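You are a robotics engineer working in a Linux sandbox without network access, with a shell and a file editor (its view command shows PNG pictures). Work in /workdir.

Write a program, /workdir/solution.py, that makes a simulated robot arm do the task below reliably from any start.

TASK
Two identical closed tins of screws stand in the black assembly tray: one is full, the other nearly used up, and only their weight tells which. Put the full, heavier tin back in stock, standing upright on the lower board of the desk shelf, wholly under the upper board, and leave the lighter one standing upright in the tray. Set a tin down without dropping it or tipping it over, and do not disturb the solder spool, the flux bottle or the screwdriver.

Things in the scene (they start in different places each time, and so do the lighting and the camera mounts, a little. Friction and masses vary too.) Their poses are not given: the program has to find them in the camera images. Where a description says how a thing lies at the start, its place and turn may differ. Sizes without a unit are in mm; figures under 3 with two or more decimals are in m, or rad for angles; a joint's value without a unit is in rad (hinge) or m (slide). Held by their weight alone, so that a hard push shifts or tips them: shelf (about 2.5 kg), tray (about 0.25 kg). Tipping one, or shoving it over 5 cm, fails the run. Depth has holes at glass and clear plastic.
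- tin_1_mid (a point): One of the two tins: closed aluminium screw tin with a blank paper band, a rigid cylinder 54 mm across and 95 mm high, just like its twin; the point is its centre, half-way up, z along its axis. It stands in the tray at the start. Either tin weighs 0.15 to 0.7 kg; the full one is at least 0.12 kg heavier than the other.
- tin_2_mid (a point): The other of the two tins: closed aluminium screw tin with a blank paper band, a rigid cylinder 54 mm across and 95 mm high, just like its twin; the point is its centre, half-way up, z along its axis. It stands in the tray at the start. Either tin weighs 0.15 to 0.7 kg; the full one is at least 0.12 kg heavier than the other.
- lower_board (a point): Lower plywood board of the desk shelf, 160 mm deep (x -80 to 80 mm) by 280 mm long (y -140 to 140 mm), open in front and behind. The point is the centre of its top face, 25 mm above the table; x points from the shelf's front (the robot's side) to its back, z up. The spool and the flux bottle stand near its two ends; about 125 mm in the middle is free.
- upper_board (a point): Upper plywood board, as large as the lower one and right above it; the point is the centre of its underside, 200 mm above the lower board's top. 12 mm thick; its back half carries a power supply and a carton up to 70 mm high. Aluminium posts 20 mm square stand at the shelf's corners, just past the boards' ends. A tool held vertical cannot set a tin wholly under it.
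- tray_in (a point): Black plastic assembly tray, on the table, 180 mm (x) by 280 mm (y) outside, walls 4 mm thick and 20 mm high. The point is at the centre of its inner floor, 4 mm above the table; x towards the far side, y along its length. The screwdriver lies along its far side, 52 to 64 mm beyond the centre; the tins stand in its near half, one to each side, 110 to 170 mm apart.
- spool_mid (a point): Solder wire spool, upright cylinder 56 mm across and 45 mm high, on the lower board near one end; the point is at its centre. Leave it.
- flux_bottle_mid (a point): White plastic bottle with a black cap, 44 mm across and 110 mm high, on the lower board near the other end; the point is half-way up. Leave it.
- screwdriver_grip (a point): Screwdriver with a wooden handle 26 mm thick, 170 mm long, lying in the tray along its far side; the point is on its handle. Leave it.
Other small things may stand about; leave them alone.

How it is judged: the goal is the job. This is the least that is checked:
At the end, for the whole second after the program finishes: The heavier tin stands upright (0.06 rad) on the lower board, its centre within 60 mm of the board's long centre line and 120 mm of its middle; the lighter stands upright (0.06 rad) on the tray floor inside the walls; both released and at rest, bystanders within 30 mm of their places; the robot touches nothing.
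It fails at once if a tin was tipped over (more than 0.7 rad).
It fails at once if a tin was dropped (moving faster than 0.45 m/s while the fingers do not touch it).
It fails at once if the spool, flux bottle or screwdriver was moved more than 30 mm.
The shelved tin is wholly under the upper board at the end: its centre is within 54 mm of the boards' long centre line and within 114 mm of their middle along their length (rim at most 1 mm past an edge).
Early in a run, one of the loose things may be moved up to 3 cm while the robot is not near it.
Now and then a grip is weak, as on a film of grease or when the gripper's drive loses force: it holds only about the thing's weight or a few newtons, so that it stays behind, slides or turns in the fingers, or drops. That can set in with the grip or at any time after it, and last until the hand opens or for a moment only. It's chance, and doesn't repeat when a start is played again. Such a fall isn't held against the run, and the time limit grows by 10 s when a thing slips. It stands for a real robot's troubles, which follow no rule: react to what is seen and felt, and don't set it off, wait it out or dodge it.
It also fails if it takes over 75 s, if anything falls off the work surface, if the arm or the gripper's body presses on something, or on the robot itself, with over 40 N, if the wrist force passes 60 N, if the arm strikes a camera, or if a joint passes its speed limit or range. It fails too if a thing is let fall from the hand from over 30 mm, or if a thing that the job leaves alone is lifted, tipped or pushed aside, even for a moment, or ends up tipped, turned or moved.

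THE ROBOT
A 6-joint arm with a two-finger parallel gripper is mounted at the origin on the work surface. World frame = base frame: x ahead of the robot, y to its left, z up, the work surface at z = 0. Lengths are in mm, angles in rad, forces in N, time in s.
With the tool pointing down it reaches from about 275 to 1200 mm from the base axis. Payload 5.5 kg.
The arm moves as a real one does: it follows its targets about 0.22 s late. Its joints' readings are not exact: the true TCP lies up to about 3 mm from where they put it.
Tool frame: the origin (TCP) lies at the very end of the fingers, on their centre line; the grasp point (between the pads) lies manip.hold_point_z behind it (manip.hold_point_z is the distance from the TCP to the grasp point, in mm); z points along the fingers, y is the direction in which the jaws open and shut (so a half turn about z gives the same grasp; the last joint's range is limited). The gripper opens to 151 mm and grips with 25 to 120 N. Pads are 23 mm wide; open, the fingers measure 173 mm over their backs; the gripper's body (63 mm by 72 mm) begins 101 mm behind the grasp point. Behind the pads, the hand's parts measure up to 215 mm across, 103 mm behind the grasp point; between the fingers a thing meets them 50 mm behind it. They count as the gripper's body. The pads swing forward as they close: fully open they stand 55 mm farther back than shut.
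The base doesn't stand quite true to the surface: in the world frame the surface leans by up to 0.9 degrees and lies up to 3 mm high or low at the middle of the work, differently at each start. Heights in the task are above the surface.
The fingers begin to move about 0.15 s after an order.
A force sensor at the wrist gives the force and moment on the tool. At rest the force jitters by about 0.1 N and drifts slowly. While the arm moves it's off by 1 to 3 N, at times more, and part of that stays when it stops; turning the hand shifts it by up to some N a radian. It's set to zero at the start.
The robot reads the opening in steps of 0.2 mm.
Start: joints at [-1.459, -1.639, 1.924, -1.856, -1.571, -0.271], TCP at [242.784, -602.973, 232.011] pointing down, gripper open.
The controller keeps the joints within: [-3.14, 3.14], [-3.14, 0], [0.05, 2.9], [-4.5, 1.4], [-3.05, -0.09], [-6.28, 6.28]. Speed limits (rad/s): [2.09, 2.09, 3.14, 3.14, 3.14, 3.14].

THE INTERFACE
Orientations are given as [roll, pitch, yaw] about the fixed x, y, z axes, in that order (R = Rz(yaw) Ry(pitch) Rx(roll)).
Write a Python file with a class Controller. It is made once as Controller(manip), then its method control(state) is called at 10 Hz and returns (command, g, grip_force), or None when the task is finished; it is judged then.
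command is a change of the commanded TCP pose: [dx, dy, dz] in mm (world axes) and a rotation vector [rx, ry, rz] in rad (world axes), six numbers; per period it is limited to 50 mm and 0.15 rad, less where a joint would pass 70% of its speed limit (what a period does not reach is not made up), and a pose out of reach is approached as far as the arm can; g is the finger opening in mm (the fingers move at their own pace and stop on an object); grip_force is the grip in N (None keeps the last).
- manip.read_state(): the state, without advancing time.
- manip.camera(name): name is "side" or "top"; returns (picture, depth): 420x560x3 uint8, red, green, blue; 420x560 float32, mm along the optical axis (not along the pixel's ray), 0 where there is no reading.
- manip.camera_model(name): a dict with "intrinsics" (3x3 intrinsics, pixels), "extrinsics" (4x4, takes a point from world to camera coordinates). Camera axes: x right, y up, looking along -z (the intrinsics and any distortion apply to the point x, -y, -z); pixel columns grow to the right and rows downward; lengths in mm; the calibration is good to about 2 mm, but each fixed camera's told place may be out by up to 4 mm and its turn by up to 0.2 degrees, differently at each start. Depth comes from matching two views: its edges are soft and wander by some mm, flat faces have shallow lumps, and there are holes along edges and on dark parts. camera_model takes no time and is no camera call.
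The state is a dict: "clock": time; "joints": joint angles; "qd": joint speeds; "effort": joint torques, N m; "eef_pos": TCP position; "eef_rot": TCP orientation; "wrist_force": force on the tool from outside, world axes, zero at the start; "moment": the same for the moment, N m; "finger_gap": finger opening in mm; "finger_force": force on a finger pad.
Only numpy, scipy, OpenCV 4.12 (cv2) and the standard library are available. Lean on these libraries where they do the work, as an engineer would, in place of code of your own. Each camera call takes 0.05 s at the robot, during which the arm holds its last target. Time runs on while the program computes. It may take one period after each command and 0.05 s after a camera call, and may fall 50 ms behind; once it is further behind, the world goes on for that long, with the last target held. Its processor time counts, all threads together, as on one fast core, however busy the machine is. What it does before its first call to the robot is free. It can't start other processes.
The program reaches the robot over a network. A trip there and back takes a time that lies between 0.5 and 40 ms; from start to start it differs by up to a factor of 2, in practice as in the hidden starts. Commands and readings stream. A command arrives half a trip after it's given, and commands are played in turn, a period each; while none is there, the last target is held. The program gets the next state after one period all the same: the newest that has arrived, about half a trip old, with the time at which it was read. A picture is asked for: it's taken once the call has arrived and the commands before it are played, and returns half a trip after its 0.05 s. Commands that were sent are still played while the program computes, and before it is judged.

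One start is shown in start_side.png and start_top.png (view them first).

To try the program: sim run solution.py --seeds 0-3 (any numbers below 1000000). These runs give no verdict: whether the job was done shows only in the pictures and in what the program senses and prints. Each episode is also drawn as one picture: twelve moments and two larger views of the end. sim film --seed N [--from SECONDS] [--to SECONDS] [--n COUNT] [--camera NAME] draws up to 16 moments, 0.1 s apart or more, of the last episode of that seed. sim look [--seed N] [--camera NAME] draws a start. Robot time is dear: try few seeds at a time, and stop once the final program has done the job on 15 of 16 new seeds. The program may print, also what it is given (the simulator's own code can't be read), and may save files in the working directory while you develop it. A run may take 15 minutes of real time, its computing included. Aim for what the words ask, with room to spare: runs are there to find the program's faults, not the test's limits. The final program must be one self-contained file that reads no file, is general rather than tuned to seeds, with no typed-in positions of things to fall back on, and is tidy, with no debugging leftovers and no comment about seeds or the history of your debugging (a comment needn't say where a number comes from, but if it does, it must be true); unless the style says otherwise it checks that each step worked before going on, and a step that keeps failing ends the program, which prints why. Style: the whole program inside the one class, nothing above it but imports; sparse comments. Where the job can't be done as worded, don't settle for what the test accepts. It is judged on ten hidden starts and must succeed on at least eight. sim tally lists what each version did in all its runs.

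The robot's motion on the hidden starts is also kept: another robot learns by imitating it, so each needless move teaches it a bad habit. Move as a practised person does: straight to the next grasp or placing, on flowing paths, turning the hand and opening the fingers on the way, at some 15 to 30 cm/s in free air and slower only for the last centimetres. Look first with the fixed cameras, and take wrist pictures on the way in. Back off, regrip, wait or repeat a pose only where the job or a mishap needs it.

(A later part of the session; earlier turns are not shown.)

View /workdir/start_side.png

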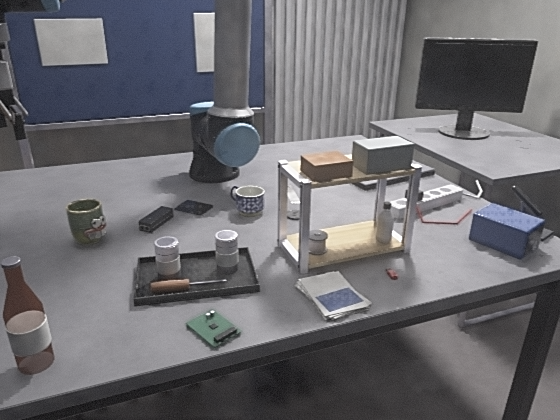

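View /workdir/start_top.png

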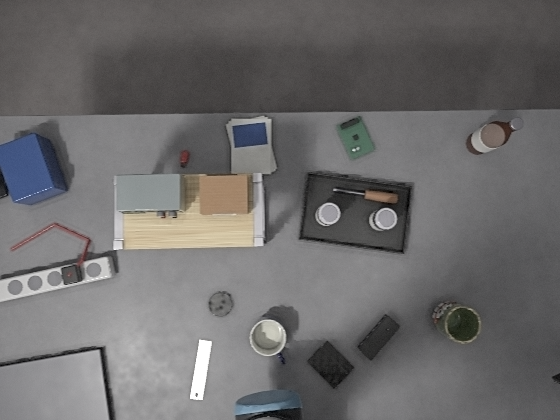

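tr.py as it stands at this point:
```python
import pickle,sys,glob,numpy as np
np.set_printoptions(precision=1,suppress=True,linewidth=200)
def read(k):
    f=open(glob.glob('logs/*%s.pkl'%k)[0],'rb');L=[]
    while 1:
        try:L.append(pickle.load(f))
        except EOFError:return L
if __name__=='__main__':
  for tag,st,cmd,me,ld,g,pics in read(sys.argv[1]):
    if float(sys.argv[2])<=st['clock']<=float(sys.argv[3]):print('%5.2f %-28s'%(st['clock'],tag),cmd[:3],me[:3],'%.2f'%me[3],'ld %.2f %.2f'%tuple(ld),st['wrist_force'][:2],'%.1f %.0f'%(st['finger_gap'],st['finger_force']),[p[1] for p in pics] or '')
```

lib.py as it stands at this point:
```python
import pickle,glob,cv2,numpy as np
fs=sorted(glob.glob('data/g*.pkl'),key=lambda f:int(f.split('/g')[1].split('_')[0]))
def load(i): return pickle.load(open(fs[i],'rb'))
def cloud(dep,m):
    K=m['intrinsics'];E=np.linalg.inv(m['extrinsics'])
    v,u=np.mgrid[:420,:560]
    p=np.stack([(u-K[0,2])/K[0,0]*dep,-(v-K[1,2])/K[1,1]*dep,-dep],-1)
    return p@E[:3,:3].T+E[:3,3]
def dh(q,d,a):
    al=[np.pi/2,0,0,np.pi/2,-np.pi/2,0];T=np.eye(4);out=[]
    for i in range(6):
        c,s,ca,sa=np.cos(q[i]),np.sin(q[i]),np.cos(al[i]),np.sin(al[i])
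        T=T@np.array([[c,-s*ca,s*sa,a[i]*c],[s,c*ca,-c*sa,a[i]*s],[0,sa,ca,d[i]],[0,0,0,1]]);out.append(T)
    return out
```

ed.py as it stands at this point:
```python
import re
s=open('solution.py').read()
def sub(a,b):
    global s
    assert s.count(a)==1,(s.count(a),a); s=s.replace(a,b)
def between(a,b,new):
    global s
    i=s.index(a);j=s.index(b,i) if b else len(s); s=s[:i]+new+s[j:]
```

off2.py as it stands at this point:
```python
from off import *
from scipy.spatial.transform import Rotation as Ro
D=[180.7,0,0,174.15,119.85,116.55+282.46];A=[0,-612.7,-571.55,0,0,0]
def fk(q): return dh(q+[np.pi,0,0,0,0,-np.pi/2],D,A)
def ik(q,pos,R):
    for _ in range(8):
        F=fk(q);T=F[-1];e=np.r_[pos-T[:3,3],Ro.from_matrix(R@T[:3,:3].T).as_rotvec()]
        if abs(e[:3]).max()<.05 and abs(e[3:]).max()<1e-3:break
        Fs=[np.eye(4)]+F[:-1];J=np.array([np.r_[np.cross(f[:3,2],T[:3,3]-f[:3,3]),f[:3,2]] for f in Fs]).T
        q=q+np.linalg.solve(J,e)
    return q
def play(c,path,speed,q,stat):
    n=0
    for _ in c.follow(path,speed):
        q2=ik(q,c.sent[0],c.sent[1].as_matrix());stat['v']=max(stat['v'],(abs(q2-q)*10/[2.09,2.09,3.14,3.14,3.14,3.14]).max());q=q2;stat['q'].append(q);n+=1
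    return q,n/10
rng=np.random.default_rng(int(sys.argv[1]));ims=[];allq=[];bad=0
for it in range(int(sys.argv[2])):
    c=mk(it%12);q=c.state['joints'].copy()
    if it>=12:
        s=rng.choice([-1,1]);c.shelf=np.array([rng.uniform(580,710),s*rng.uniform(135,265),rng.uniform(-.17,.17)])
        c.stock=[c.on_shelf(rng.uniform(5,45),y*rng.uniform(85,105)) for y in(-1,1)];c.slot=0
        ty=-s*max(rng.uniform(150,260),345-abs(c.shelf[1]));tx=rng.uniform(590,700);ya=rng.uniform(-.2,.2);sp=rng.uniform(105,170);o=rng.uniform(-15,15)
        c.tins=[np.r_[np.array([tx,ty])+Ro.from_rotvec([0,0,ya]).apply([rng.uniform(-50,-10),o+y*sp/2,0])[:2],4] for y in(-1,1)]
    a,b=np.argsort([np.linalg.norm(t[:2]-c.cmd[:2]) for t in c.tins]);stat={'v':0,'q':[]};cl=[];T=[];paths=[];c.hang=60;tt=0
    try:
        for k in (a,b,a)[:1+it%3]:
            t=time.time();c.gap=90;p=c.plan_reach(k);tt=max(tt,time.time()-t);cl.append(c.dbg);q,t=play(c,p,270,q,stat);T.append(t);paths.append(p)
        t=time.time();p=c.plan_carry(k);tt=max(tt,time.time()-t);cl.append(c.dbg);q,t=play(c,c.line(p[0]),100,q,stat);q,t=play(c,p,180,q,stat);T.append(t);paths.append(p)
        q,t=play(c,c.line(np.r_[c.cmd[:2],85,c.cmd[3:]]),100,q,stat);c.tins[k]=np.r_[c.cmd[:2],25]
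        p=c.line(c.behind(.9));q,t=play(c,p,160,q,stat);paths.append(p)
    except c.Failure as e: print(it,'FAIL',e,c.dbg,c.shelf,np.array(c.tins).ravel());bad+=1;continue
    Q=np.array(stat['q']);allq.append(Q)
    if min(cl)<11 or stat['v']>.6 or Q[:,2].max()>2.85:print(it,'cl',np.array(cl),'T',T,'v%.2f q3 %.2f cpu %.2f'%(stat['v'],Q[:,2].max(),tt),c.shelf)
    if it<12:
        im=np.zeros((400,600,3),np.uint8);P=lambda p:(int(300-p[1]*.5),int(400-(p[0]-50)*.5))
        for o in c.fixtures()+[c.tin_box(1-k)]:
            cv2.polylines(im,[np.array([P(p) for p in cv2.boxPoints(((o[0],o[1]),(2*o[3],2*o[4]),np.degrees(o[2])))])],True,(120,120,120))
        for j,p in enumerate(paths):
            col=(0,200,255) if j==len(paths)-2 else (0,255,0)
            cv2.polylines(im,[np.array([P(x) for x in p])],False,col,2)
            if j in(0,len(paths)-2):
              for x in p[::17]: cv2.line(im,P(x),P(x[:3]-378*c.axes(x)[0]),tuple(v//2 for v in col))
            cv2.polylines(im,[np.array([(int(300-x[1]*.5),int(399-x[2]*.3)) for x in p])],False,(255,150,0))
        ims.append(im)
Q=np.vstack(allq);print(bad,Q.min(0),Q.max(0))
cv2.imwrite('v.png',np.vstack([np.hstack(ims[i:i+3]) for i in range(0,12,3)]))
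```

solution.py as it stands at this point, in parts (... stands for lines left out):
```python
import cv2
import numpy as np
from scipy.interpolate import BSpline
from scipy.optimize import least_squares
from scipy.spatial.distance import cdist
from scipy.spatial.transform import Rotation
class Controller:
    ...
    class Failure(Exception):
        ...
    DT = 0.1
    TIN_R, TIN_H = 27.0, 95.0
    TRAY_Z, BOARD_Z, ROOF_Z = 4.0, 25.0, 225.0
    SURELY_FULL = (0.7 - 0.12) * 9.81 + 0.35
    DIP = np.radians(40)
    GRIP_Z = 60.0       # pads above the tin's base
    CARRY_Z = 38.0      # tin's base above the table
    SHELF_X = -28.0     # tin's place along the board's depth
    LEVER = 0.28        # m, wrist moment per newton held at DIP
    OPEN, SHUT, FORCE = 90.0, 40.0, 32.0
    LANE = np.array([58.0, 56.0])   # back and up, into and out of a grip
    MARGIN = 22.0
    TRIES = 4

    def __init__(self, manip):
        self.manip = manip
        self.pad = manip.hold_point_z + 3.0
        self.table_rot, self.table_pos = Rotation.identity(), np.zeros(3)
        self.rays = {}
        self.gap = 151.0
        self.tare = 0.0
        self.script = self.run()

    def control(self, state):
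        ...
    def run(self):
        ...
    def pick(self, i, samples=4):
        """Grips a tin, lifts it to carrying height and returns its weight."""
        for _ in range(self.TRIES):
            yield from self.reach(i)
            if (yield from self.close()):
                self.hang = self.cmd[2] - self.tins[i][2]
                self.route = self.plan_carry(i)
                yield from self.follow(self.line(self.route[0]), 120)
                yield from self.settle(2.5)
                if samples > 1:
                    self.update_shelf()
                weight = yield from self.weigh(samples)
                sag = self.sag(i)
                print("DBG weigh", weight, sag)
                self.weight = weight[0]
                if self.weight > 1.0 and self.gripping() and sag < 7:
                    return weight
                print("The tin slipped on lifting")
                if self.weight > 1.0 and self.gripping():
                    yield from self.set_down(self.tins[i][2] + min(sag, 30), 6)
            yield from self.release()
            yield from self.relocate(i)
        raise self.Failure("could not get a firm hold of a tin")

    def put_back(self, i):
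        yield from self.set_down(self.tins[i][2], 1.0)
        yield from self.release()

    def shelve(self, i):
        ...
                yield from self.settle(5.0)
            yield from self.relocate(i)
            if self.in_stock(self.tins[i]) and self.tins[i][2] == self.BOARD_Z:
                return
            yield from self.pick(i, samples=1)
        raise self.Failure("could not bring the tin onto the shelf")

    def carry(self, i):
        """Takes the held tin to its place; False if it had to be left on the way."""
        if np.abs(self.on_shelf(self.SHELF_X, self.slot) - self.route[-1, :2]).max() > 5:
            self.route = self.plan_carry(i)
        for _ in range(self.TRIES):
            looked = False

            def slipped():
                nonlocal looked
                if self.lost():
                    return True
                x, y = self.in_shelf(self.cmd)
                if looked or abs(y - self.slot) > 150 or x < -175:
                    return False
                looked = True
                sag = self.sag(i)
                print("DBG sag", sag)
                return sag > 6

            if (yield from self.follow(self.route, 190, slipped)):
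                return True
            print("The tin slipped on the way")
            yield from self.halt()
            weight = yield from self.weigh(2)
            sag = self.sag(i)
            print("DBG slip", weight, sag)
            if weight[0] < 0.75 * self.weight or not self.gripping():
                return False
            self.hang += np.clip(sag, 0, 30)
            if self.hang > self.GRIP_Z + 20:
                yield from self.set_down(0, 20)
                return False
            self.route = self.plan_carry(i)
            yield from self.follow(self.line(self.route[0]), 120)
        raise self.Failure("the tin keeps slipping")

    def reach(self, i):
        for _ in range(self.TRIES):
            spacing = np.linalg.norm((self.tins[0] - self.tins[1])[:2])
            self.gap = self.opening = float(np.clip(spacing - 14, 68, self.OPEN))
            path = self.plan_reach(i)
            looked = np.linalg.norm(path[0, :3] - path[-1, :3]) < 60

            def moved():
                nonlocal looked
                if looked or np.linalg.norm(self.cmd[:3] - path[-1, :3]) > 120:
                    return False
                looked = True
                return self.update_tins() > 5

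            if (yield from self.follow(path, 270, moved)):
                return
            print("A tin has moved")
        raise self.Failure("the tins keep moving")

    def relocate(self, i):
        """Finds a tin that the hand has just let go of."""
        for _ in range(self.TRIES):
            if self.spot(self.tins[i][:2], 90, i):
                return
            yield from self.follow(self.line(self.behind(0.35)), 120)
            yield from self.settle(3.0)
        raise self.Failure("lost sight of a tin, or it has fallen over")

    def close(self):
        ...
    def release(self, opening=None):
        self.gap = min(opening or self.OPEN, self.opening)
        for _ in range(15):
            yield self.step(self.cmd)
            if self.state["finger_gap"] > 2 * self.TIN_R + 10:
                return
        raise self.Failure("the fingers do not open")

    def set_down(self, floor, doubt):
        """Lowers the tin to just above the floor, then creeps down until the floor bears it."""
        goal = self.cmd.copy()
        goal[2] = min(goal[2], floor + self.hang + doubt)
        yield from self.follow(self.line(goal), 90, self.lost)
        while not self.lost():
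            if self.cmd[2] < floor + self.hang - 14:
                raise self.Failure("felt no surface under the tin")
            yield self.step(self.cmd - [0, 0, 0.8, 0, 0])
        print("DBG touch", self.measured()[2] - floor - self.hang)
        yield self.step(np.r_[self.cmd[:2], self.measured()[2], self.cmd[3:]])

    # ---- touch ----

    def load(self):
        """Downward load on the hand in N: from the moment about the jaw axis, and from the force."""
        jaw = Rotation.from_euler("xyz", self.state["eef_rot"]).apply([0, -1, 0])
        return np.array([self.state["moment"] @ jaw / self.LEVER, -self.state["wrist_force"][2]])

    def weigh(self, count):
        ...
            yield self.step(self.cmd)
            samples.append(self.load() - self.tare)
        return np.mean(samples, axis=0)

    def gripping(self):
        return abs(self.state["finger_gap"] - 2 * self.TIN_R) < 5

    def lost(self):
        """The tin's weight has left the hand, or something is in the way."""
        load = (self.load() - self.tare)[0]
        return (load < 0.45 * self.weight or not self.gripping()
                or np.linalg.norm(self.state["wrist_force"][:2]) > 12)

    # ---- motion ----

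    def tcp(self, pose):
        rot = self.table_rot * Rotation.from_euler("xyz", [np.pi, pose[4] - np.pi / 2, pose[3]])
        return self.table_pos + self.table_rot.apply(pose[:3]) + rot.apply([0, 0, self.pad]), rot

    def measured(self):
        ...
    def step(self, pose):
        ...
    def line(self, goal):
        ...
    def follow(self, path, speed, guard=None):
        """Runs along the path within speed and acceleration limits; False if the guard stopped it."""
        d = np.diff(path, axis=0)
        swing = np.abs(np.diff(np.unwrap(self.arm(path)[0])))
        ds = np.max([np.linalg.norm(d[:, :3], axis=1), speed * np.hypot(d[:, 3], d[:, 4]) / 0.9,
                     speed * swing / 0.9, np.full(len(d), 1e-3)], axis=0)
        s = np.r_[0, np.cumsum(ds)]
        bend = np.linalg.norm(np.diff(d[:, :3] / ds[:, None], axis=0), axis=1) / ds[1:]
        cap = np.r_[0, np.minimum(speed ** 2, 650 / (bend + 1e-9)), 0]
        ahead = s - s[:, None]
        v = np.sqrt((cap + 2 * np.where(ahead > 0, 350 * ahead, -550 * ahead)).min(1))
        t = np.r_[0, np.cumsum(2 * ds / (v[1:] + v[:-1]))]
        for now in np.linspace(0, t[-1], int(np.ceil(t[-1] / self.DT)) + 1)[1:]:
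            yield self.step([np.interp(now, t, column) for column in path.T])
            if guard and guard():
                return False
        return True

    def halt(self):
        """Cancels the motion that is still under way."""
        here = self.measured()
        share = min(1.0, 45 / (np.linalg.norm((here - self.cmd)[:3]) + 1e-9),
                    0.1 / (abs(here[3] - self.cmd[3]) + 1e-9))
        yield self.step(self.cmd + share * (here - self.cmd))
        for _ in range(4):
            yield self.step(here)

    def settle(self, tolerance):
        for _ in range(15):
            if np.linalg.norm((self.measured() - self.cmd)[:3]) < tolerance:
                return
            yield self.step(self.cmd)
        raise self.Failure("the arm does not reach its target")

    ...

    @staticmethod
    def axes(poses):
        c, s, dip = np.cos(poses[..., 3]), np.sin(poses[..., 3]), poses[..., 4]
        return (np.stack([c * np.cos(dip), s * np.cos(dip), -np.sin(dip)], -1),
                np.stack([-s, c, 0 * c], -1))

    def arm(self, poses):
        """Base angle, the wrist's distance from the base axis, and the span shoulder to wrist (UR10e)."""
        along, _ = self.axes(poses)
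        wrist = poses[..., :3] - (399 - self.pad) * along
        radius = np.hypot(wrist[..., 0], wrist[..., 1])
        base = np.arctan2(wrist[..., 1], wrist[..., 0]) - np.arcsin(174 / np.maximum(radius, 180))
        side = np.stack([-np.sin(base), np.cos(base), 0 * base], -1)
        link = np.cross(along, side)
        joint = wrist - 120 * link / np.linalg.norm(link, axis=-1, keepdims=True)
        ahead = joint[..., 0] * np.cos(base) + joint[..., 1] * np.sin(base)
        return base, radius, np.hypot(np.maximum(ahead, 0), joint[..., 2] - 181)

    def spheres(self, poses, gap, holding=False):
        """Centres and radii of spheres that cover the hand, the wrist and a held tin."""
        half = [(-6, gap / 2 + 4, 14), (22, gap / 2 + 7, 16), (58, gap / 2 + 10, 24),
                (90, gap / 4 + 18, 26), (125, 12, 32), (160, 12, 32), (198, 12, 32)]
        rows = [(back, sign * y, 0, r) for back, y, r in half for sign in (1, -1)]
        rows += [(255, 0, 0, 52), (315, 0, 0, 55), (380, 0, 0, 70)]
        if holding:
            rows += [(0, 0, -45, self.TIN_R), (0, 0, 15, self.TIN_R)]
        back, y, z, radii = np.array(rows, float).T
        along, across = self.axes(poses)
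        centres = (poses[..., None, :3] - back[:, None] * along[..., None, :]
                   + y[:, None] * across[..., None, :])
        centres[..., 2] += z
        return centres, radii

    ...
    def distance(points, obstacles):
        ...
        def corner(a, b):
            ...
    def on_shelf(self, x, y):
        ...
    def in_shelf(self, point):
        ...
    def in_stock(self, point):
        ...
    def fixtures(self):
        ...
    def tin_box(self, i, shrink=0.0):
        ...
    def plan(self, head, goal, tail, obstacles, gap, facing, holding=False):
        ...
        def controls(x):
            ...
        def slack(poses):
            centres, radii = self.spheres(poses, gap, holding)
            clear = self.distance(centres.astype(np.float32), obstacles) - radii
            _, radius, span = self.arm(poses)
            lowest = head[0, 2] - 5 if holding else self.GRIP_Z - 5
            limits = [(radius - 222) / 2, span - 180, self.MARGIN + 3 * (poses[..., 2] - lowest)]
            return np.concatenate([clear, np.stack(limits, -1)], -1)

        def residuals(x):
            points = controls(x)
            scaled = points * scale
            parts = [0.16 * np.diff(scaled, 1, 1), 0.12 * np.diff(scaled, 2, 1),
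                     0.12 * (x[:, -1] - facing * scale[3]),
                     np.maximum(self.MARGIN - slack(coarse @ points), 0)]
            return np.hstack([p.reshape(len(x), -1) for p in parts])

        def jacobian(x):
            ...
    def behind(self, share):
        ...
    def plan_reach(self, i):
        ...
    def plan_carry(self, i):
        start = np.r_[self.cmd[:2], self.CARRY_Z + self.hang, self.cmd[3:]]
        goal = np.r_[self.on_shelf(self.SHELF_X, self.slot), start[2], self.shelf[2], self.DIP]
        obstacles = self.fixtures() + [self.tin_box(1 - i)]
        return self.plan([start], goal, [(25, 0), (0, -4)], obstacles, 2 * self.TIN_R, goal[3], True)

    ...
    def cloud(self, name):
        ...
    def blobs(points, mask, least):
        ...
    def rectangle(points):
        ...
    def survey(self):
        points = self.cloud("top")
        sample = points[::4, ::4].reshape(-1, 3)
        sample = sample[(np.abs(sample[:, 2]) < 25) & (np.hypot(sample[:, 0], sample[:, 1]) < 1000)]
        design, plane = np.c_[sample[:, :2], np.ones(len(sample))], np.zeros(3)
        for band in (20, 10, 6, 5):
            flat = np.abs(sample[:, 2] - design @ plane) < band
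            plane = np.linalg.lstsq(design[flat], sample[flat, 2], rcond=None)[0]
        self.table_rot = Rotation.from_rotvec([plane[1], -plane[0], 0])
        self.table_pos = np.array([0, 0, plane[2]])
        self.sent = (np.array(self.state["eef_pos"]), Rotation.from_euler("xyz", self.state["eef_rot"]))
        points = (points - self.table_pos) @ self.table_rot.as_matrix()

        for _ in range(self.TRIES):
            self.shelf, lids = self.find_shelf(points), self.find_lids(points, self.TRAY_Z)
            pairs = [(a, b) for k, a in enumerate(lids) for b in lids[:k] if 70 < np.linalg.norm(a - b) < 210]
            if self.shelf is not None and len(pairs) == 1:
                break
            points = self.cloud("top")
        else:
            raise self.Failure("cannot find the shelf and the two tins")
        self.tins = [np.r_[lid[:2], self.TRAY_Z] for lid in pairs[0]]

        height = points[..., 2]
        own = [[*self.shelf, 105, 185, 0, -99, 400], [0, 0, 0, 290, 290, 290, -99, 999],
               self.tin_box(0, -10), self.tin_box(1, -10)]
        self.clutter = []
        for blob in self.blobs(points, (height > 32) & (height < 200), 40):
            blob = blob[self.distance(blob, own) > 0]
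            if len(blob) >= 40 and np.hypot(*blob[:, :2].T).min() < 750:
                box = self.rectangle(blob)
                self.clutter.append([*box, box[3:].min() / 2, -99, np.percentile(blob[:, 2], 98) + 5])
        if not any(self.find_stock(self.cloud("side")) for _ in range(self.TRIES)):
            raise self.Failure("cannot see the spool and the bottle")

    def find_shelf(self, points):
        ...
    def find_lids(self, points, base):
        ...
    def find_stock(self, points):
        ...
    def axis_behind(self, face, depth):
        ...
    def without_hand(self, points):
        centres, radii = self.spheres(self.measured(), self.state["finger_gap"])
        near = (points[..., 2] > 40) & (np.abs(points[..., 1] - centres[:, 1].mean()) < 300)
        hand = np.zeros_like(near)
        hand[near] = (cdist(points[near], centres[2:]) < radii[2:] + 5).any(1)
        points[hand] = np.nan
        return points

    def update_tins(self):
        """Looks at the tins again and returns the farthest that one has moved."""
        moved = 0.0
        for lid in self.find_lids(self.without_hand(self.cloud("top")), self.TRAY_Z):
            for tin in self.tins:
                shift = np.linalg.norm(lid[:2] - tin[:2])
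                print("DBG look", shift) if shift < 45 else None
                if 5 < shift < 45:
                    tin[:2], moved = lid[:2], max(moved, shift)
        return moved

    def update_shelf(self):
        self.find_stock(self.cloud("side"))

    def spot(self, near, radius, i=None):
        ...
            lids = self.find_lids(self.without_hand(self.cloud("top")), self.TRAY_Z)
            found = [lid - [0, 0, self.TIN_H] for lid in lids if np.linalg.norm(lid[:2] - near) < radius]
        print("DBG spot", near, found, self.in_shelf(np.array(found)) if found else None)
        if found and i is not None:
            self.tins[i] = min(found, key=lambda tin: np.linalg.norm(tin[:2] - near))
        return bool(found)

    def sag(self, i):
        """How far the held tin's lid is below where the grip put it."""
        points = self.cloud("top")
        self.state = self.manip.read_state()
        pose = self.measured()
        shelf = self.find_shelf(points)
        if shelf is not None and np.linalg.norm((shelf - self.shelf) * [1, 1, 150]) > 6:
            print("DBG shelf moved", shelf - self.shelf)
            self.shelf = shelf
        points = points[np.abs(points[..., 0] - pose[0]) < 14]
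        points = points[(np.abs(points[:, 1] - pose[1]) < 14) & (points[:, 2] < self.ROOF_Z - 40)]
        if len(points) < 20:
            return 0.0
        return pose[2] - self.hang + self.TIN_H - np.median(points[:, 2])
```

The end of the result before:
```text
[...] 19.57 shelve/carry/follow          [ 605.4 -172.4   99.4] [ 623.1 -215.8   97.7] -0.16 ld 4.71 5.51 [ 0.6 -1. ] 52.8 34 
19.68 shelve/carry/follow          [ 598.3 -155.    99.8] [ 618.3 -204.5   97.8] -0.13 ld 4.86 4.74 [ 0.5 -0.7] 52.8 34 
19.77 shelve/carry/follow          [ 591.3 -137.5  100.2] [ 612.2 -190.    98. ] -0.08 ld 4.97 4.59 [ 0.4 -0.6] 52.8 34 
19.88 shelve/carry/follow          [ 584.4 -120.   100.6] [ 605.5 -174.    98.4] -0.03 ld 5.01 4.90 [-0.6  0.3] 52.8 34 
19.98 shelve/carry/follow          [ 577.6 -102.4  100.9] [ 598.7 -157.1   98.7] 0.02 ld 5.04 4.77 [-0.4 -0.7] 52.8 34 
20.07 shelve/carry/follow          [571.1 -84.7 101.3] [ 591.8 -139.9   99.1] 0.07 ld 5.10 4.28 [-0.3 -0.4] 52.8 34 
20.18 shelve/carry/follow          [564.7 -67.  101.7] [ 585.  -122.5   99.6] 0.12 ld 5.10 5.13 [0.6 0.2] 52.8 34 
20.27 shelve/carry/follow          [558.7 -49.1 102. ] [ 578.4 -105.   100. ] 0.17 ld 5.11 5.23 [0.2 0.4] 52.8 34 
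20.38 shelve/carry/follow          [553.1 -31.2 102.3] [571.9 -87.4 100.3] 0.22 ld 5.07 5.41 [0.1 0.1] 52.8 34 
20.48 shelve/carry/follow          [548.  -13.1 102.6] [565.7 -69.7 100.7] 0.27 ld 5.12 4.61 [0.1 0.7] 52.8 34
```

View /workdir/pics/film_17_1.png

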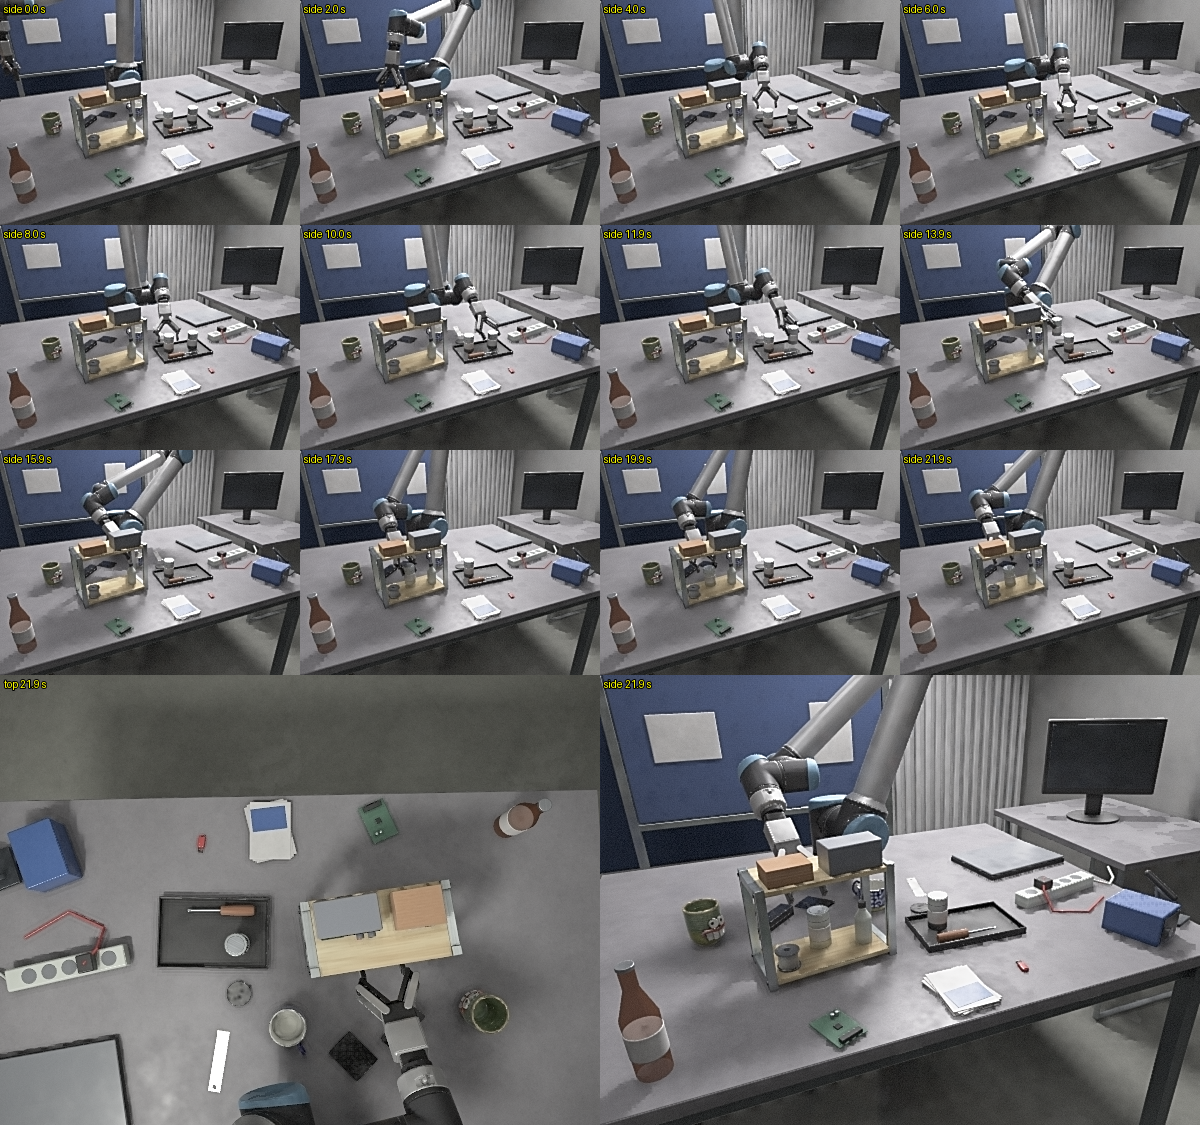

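```bash
cd /workdir; cat > v3.py <<'E'
from tr import *
from lib import *
L=read(sys.argv[1]);ims=[]
for tag,st,cmd,me,ld,g,pics in L:
    for t,n,(im,dep),m in pics:
        if n!='top':continue
        P=cloud(dep,m);c=cv2.applyColorMap(np.clip((P[...,2]-40)/120*255,0,255).astype(np.uint8),cv2.COLORMAP_TURBO);c[dep==0]=0
        x0=int(sys.argv[2]);a=np.hstack([im[190:310,x0:x0+150,::-1],c[190:310,x0:x0+150]]);a=cv2.resize(a,None,fx=2,fy=2,interpolation=cv2.INTER_NEAREST)
        cv2.putText(a,'%.1f'%t,(5,20),0,.6,(0,255,255));ims.append(a)
while len(ims)%3:ims.append(0*a)
cv2.imwrite('v.png',np.vstack([np.hstack(ims[i:i+3]) for i in range(0,len(ims),3)]))
E
python3 v3.py 5919 120
python3 - <<'E'
from tr import *
for k in('5915','5916','5917','5919'):
    L=read(k);W=None;out={}
    for tag,st,cmd,me,ld,g,pics in L:
        if tag.endswith('weigh'):W=ld[0]
        if ('carry/follow' in tag or 'set_down/follow' in tag) and W: out.setdefault(round(W,1),[]).append(ld[0]-W)
    print({w:(round(min(v),2),round(max(v),2)) for w,v in out.items()})
E
```

View /workdir/v.png

```text
{np.float64(2.5): (np.float64(-0.37), np.float64(0.05)), np.float64(6.1): (np.float64(-0.52), np.float64(0.36))}
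{np.float64(5.1): (np.float64(-0.34), np.float64(0.18)), np.float64(3.1): (np.float64(-0.32), np.float64(0.11)), np.float64(5.0): (np.float64(-1.83), np.float64(-1.83)), np.float64(4.8): (np.float64(-0.15), np.float64(0.56))}
{np.float64(2.0): (np.float64(-0.3), np.float64(0.17)), np.float64(6.0): (np.float64(-0.43), np.float64(0.04)), np.float64(5.9): (np.float64(-0.34), np.float64(0.26))}
{np.float64(5.6): (np.float64(-0.32), np.float64(0.16)), np.float64(1.9): (np.float64(-0.25), np.float64(0.12)), np.float64(5.5): (np.float64(-0.47), np.float64(0.35))}
```

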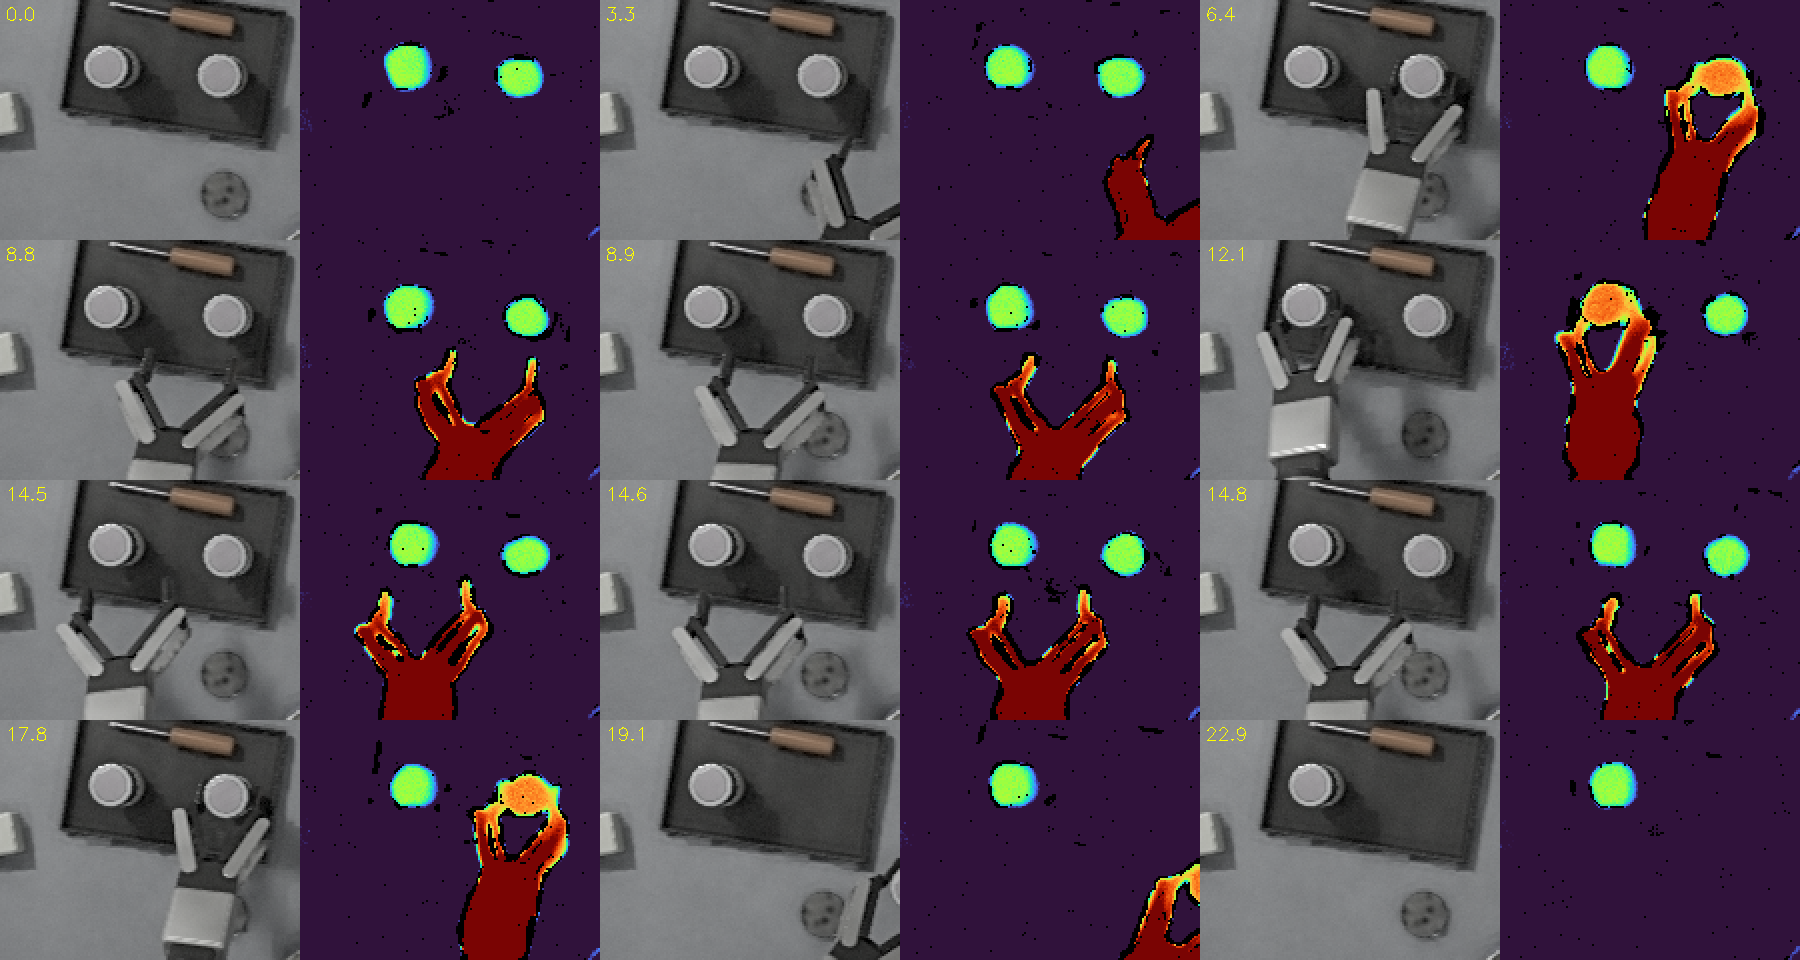

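```bash
cd /workdir; cat > off3.py <<'E'
exec(open('off2.py').read().replace("q=q2;stat['q']","stat.setdefault('w',[]).append((float((abs(q2-q)*10/[2.09,2.09,3.14,3.14,3.14,3.14]).max()),int(np.argmax(abs(q2-q)/[2.09,2.09,3.14,3.14,3.14,3.14])),speed,n,round(float(c.arm(c.cmd)[1]))));q=q2;stat['q']").replace("c.shelf)\n    if it<12","c.shelf,max(stat['w']))\n    if it<12"))
E
python3 off3.py 0 100 | tail -30
```

```text
3 cl [18.   13.53] T [4.2, 3.7] v0.70 q3 2.81 cpu 0.10 [ 593.2  -178.61    0.14] (0.7025655909787963, 3, 180, 11, 304)
12 cl [18.   13.49] T [2.9, 4.2] v0.73 q3 2.82 cpu 0.20 [615.07 140.33  -0.16] (0.7319297586488358, 3, 180, 30, 323)
32 cl [15.02 18.01 18.01 16.63] T [4.3, 2.1, 2.1, 3.3] v0.67 q3 2.80 cpu 0.09 [ 589.59 -196.9    -0.02] (0.6709360609196262, 3, 180, 9, 312)
37 cl [18.   18.01 18.58] T [4.1, 2.1, 3.4] v0.66 q3 2.82 cpu 0.05 [ 613.3  -144.45   -0.16] (0.65656064919952, 3, 180, 9, 319)
48 cl [15.36  7.46] T [4.3, 3.5] v0.44 q3 2.83 cpu 0.21 [ 581.79 -191.41    0.09] (0.43830302406786265, 1, 270, 32, 329)
58 cl [17.53 18.01 16.  ] T [4.0, 2.1, 3.6] v0.62 q3 2.80 cpu 0.05 [ 618.27 -189.59    0.16] (0.6221206069006372, 3, 180, 8, 320)
67 cl [18.   18.01 13.12] T [3.8, 2.5, 4.0] v0.84 q3 2.82 cpu 0.09 [ 637.08 -264.39    0.12] (0.8416715262843907, 3, 180, 8, 319)
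75 cl [18.   15.42] T [3.0, 3.4] v0.61 q3 2.80 cpu 0.05 [635.76 208.76  -0.05] (0.6119496419313228, 3, 180, 26, 319)
76 cl [18.   18.01 20.91] T [2.9, 2.1, 2.2] v0.63 q3 2.80 cpu 0.08 [685.85 171.03   0.07] (0.6309919840074354, 3, 270, 8, 307)
82 cl [16.32 18.01  9.12] T [4.2, 2.0, 3.7] v0.45 q3 2.82 cpu 0.30 [ 599.34 -147.33    0.16] (0.45212550347665215, 1, 270, 31, 312)
89 cl [18.   18.01 18.01 19.07] T [4.2, 2.1, 2.1, 3.1] v0.65 q3 2.80 cpu 0.05 [ 644.3  -181.51    0.11] (0.6515769751133422, 3, 180, 8, 319)
91 cl [18.   18.01 17.44] T [2.9, 2.0, 3.0] v0.67 q3 2.80 cpu 0.06 [657.24 205.1   -0.17] (0.6739695557753709, 3, 180, 22, 327)
93 cl [15.58 14.18] T [2.9, 3.8] v0.75 q3 2.81 cpu 0.05 [621.99 253.64  -0.12] (0.7478535751702363, 3, 180, 30, 318)
94 cl [18.   18.01 16.09] T [4.0, 2.0, 3.6] v0.69 q3 2.81 cpu 0.05 [ 588.01 -205.88   -0.09] (0.6915519079115959, 3, 180, 8, 317)
96 cl [18.   12.43] T [2.9, 4.3] v0.74 q3 2.81 cpu 0.25 [601.25 146.49  -0.07] (0.7404070580988823, 3, 180, 30, 324)
0 [-1.52 -2.46  1.94 -3.89 -2.3  -2.25] [ 0.51 -1.25  2.83 -1.44 -0.68  0.86]
```

```bash
cd /workdir; cat > e.py <<'E'
from ed import *
import ed
between('    def arm(self','    def spheres(','''    def arm(self, poses):
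        """First four joint angles of the UR10e (up to offsets), wrist radius and shoulder-wrist span."""
        along, _ = self.axes(poses)
        wrist = poses[..., :3] - (399 - self.pad) * along
        radius = np.hypot(wrist[..., 0], wrist[..., 1])
        base = np.arctan2(wrist[..., 1], wrist[..., 0]) - np.arcsin(174 / np.maximum(radius, 180))
        tilt = np.arctan2(along[..., 0] * np.cos(base) + along[..., 1] * np.sin(base), -along[..., 2])
        ahead = np.sqrt(np.maximum(radius, 180) ** 2 - 174 ** 2) - 120 * np.cos(tilt)
        above = wrist[..., 2] - 120 * np.sin(tilt) - 181
        span = np.hypot(ahead, above)
        fold = np.arccos(np.minimum(span / 1184, 1))
        rise = np.arctan2(above, ahead)
        return np.stack([base, rise + fold, 2 * fold, tilt - rise + fold], -1), radius, span

''')
sub('''        swing = np.abs(np.diff(np.unwrap(self.arm(path)[0])))
        ds = np.max([np.linalg.norm(d[:, :3], axis=1), speed * np.hypot(d[:, 3], d[:, 4]) / 0.9,
                     speed * swing / 0.9, np.full(len(d), 1e-3)], axis=0)
''','''        turning = np.max(np.c_[np.abs(np.diff(self.arm(path)[0], axis=0)) / self.JOINT_SPEED,
                               np.hypot(d[:, 3], d[:, 4]) / 0.9], axis=1)
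        ds = np.maximum(np.linalg.norm(d[:, :3], axis=1), speed * turning) + 1e-4
''')
sub("    MARGIN = 22.0\n","    JOINT_SPEED = np.array([1.0, 1.0, 1.5, 1.5])\n    MARGIN = 22.0\n")
between('    def halt(self','    def settle(','''    def halt(self):
        """Cancels the motion that is still under way."""
        here = self.measured()
        for _ in range(5):
            ahead = here - self.cmd
            swing = np.abs(self.arm(here)[0] - self.arm(self.cmd)[0]) / self.JOINT_SPEED
            periods = max(1, np.linalg.norm(ahead[:3]) / 45, abs(ahead[3]) / 0.13, swing.max() / 0.13)
            yield self.step(self.cmd + ahead / periods)

''')
sub('''            scaled = points * scale
''','''            scaled, poses = points * scale, coarse @ points
''')
sub('''np.maximum(self.MARGIN - slack(coarse @ points), 0)]''','''25 * np.diff(self.arm(poses)[0], 1, 1), np.maximum(self.MARGIN - slack(poses), 0)]''')
sub('lowest = head[0, 2] - 5 if holding','lowest = goal[2] - 5 if holding')
sub('''        start = np.r_[self.cmd[:2], self.CARRY_Z + self.hang, self.cmd[3:]]
        goal = np.r_[self.on_shelf(self.SHELF_X, self.slot), start[2], self.shelf[2], self.DIP]
''','''        level = self.CARRY_Z + self.hang
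        start = np.r_[self.cmd[:2], max(level, self.cmd[2]), self.cmd[3:]]
        goal = np.r_[self.on_shelf(self.SHELF_X, self.slot), level, self.shelf[2], self.DIP]
''')
between('    def carry(self','    def relocate(','''    def carry(self, i):
        """Takes the held tin to its place; False if it came to rest on the way."""
        if np.abs(self.on_shelf(self.SHELF_X, self.slot) - self.route[-1, :2]).max() > 6:
            self.route = self.plan_carry(i)
        for _ in range(self.TRIES):
            looked = False

            def slipped():
                nonlocal looked
                x, y = self.in_shelf(self.measured())
                if looked or abs(y - self.slot) > 170 or x < -175 or self.slipping():
                    return self.slipping()
                looked = True
                sag = self.sag()
                print("DBG sag", sag)
                if 5 < sag < 14:
                    self.hang += sag
                    self.route[:, 2] += sag
                return sag >= 14 or self.slipping()

            if (yield from self.follow(self.route, 190, slipped)):
                return True
            print("The tin slipped on the way")
            yield from self.halt()
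            weight = yield from self.weigh(1)
            sag = self.sag()
            print("DBG slip", weight, sag, self.cmd, self.in_shelf(self.cmd))
            if self.slipping():
                return False
            self.hang += np.clip(sag, 0, 30)
            self.route = self.plan_carry(i)
            yield from self.follow(self.line(self.route[0]), 120)
        raise self.Failure("the tin keeps slipping")

    def reach(self, i):
        for _ in range(self.TRIES):
            spacing = np.linalg.norm((self.tins[0] - self.tins[1])[:2])
            self.gap = self.opening = float(np.clip(spacing - 14, 68, self.OPEN))
            path = self.plan_reach(i)
            length = np.linalg.norm(path[-1, :3] - path[0, :3])
            looks = [mark for mark in (120, 560) if length > 0.85 * mark + 90 * (mark > 120)]

            def moved():
                if not looks or np.linalg.norm(self.cmd[:3] - path[-1, :3]) > looks[-1]:
                    return False
                looks.pop()
                return self.look_again()

            if (yield from self.follow(path, 270, moved)):
                return
            print("Something has moved")
        raise self.Failure("things keep moving")

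''')
sub('''            length = np.linalg.norm(path[-1, :3] - path[0, :3])
            looks = [mark for mark in (120, 560) if length > 0.85 * mark + 90 * (mark > 120)]
''','''            length = np.linalg.norm(path[-1, :3] - path[0, :3])
            looks = [560] if length > 650 else []
            if length > 70 and i not in self.handled:
                looks.insert(0, 120)
''')
sub("        self.tare = 0.0\n","        self.tare = 0.0\n        self.handled = set()\n")
sub('''        yield from self.set_down(self.tins[i][2], 1.0)
        yield from self.release()
''','''        felt = yield from self.set_down(self.tins[i][2], 1.0)
        yield from self.release()
        self.handled.add(i)
        if not felt:
            yield from self.relocate(i)
''')
between('    def set_down(','    # ---- touch','''    def set_down(self, floor, doubt):
        """Lowers the tin to just above the floor and creeps on until it stands; False if it slid there."""
        goal = self.cmd.copy()
        goal[2] = min(goal[2], floor + self.hang + doubt)
        yield from self.follow(self.line(goal), 90, self.unloaded)
        while not self.unloaded():
            if self.cmd[2] < floor + self.hang - 16:
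                raise self.Failure("felt no surface under the tin")
            yield self.step(self.cmd - [0, 0, 0.8, 0, 0])
        height = self.measured()[2]
        print("DBG touch", height - floor - self.hang)
        yield self.step(np.r_[self.cmd[:2], height, self.cmd[3:]])
        return height < floor + self.hang + 8

''')
between('    def lost(self','    # ---- motion','''    def unloaded(self):
        return (self.load() - self.tare)[0] < 0.35 * self.weight or not self.gripping()

    def slipping(self):
        """Part of the tin's weight has left the hand, or something is in the way."""
        change = abs((self.load() - self.tare)[0] - self.weight)
        return (change > 0.75 + 0.07 * self.weight or not self.gripping()
                or np.linalg.norm(self.state["wrist_force"][:2]) > 12)

''')
between('    def update_tins(','    def spot(','''    def look_again(self):
        """Updates the shelf and the untouched tins; True if any of them has moved."""
        points = self.without_hand(self.cloud("top"))
        moved = self.update_shelf(points)
        for lid in self.find_lids(points, self.TRAY_Z):
            shifts = [np.linalg.norm(lid[:2] - tin[:2]) for tin in self.tins]
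            i = np.argmin(shifts)
            print("DBG look", shifts[i]) if shifts[i] < 45 else None
            if i not in self.handled and 6.5 < shifts[i] < 45:
                self.tins[i][:2], moved = lid[:2], True
        return moved

    def update_shelf(self, points):
        shelf = self.find_shelf(points)
        if shelf is None or np.linalg.norm((shelf - self.shelf) * [1, 1, 150]) < 9:
            return False
        print("DBG shelf moved", shelf - self.shelf)
        self.shelf = shelf
        return True

''')
between('''        shelf = self.find_shelf(points)
        if shelf is not None and np''','        points = points[np.abs(points[..., 0] - pose[0])','')
sub('def sag(self, i):','def sag(self):')
sub('sag = self.sag(i)\n','sag = self.sag()\n')
sub('''                    self.update_shelf()
''','''                    self.find_stock(self.cloud("side"))
''')
sub('''                if self.weight > 1.0 and self.gripping() and sag < 7:
                    return weight
                print("The tin slipped on lifting")
                if self.weight > 1.0 and self.gripping():
                    yield from self.set_down(self.tins[i][2] + min(sag, 30), 6)
''','''                held = self.weight > 1.0 and not self.slipping()
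                if held and sag < 7 and np.ptp(weight) < 2.5:
                    return weight
                print("The tin slipped on lifting")
                if held and sag < 28:
                    yield from self.set_down(self.tins[i][2] + sag, 4)
''')
open('solution.py','w').write(ed.s)
E
python3 e.py; python3 off3.py 0 200 | tail -30
```

View /workdir/v.png

```text
48 cl [14.93  7.43] T [4.3, 3.5] v0.45 q3 2.83 cpu 0.27 [ 581.79 -191.41    0.09] (0.4540934209723818, 1, 270, 32, 326)
82 cl [17.85 18.01  9.11] T [4.3, 2.1, 3.7] v0.46 q3 2.82 cpu 0.25 [ 599.34 -147.33    0.16] (0.4630614872305312, 1, 270, 32, 304)
101 cl [13.74 18.01 18.01  5.28] T [4.4, 2.1, 2.1, 3.7] v0.43 q3 2.83 cpu 0.26 [ 583.53 -166.21    0.16] (0.43163267571306074, 0, 270, 24, 271)
103 cl [ 3.74 15.6  19.45] T [4.1, 2.2, 2.9] v0.49 q3 2.81 cpu 0.13 [ 586.78 -163.95   -0.14] (0.4920126735357571, 3, 270, 29, 301)
141 cl [18.   10.17] T [2.7, 4.1] v0.36 q3 2.80 cpu 0.20 [585.09 243.39  -0.02] (0.3632131429682475, 0, 180, 9, 318)
153 cl [18.  10.4] T [2.8, 3.8] v0.34 q3 2.80 cpu 0.22 [585.13 163.1   -0.01] (0.338913008227497, 3, 270, 18, 413)
191 cl [16.12 18.01 18.01  9.94] T [4.3, 2.0, 2.1, 3.7] v0.50 q3 2.82 cpu 0.22 [ 590.95 -187.88    0.14] (0.5016324205472399, 5, 180, 5, 336)
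0 [-1.51 -2.45  1.94 -3.89 -2.26 -2.25] [ 0.53 -1.25  2.83 -1.32 -0.68  0.79]
```

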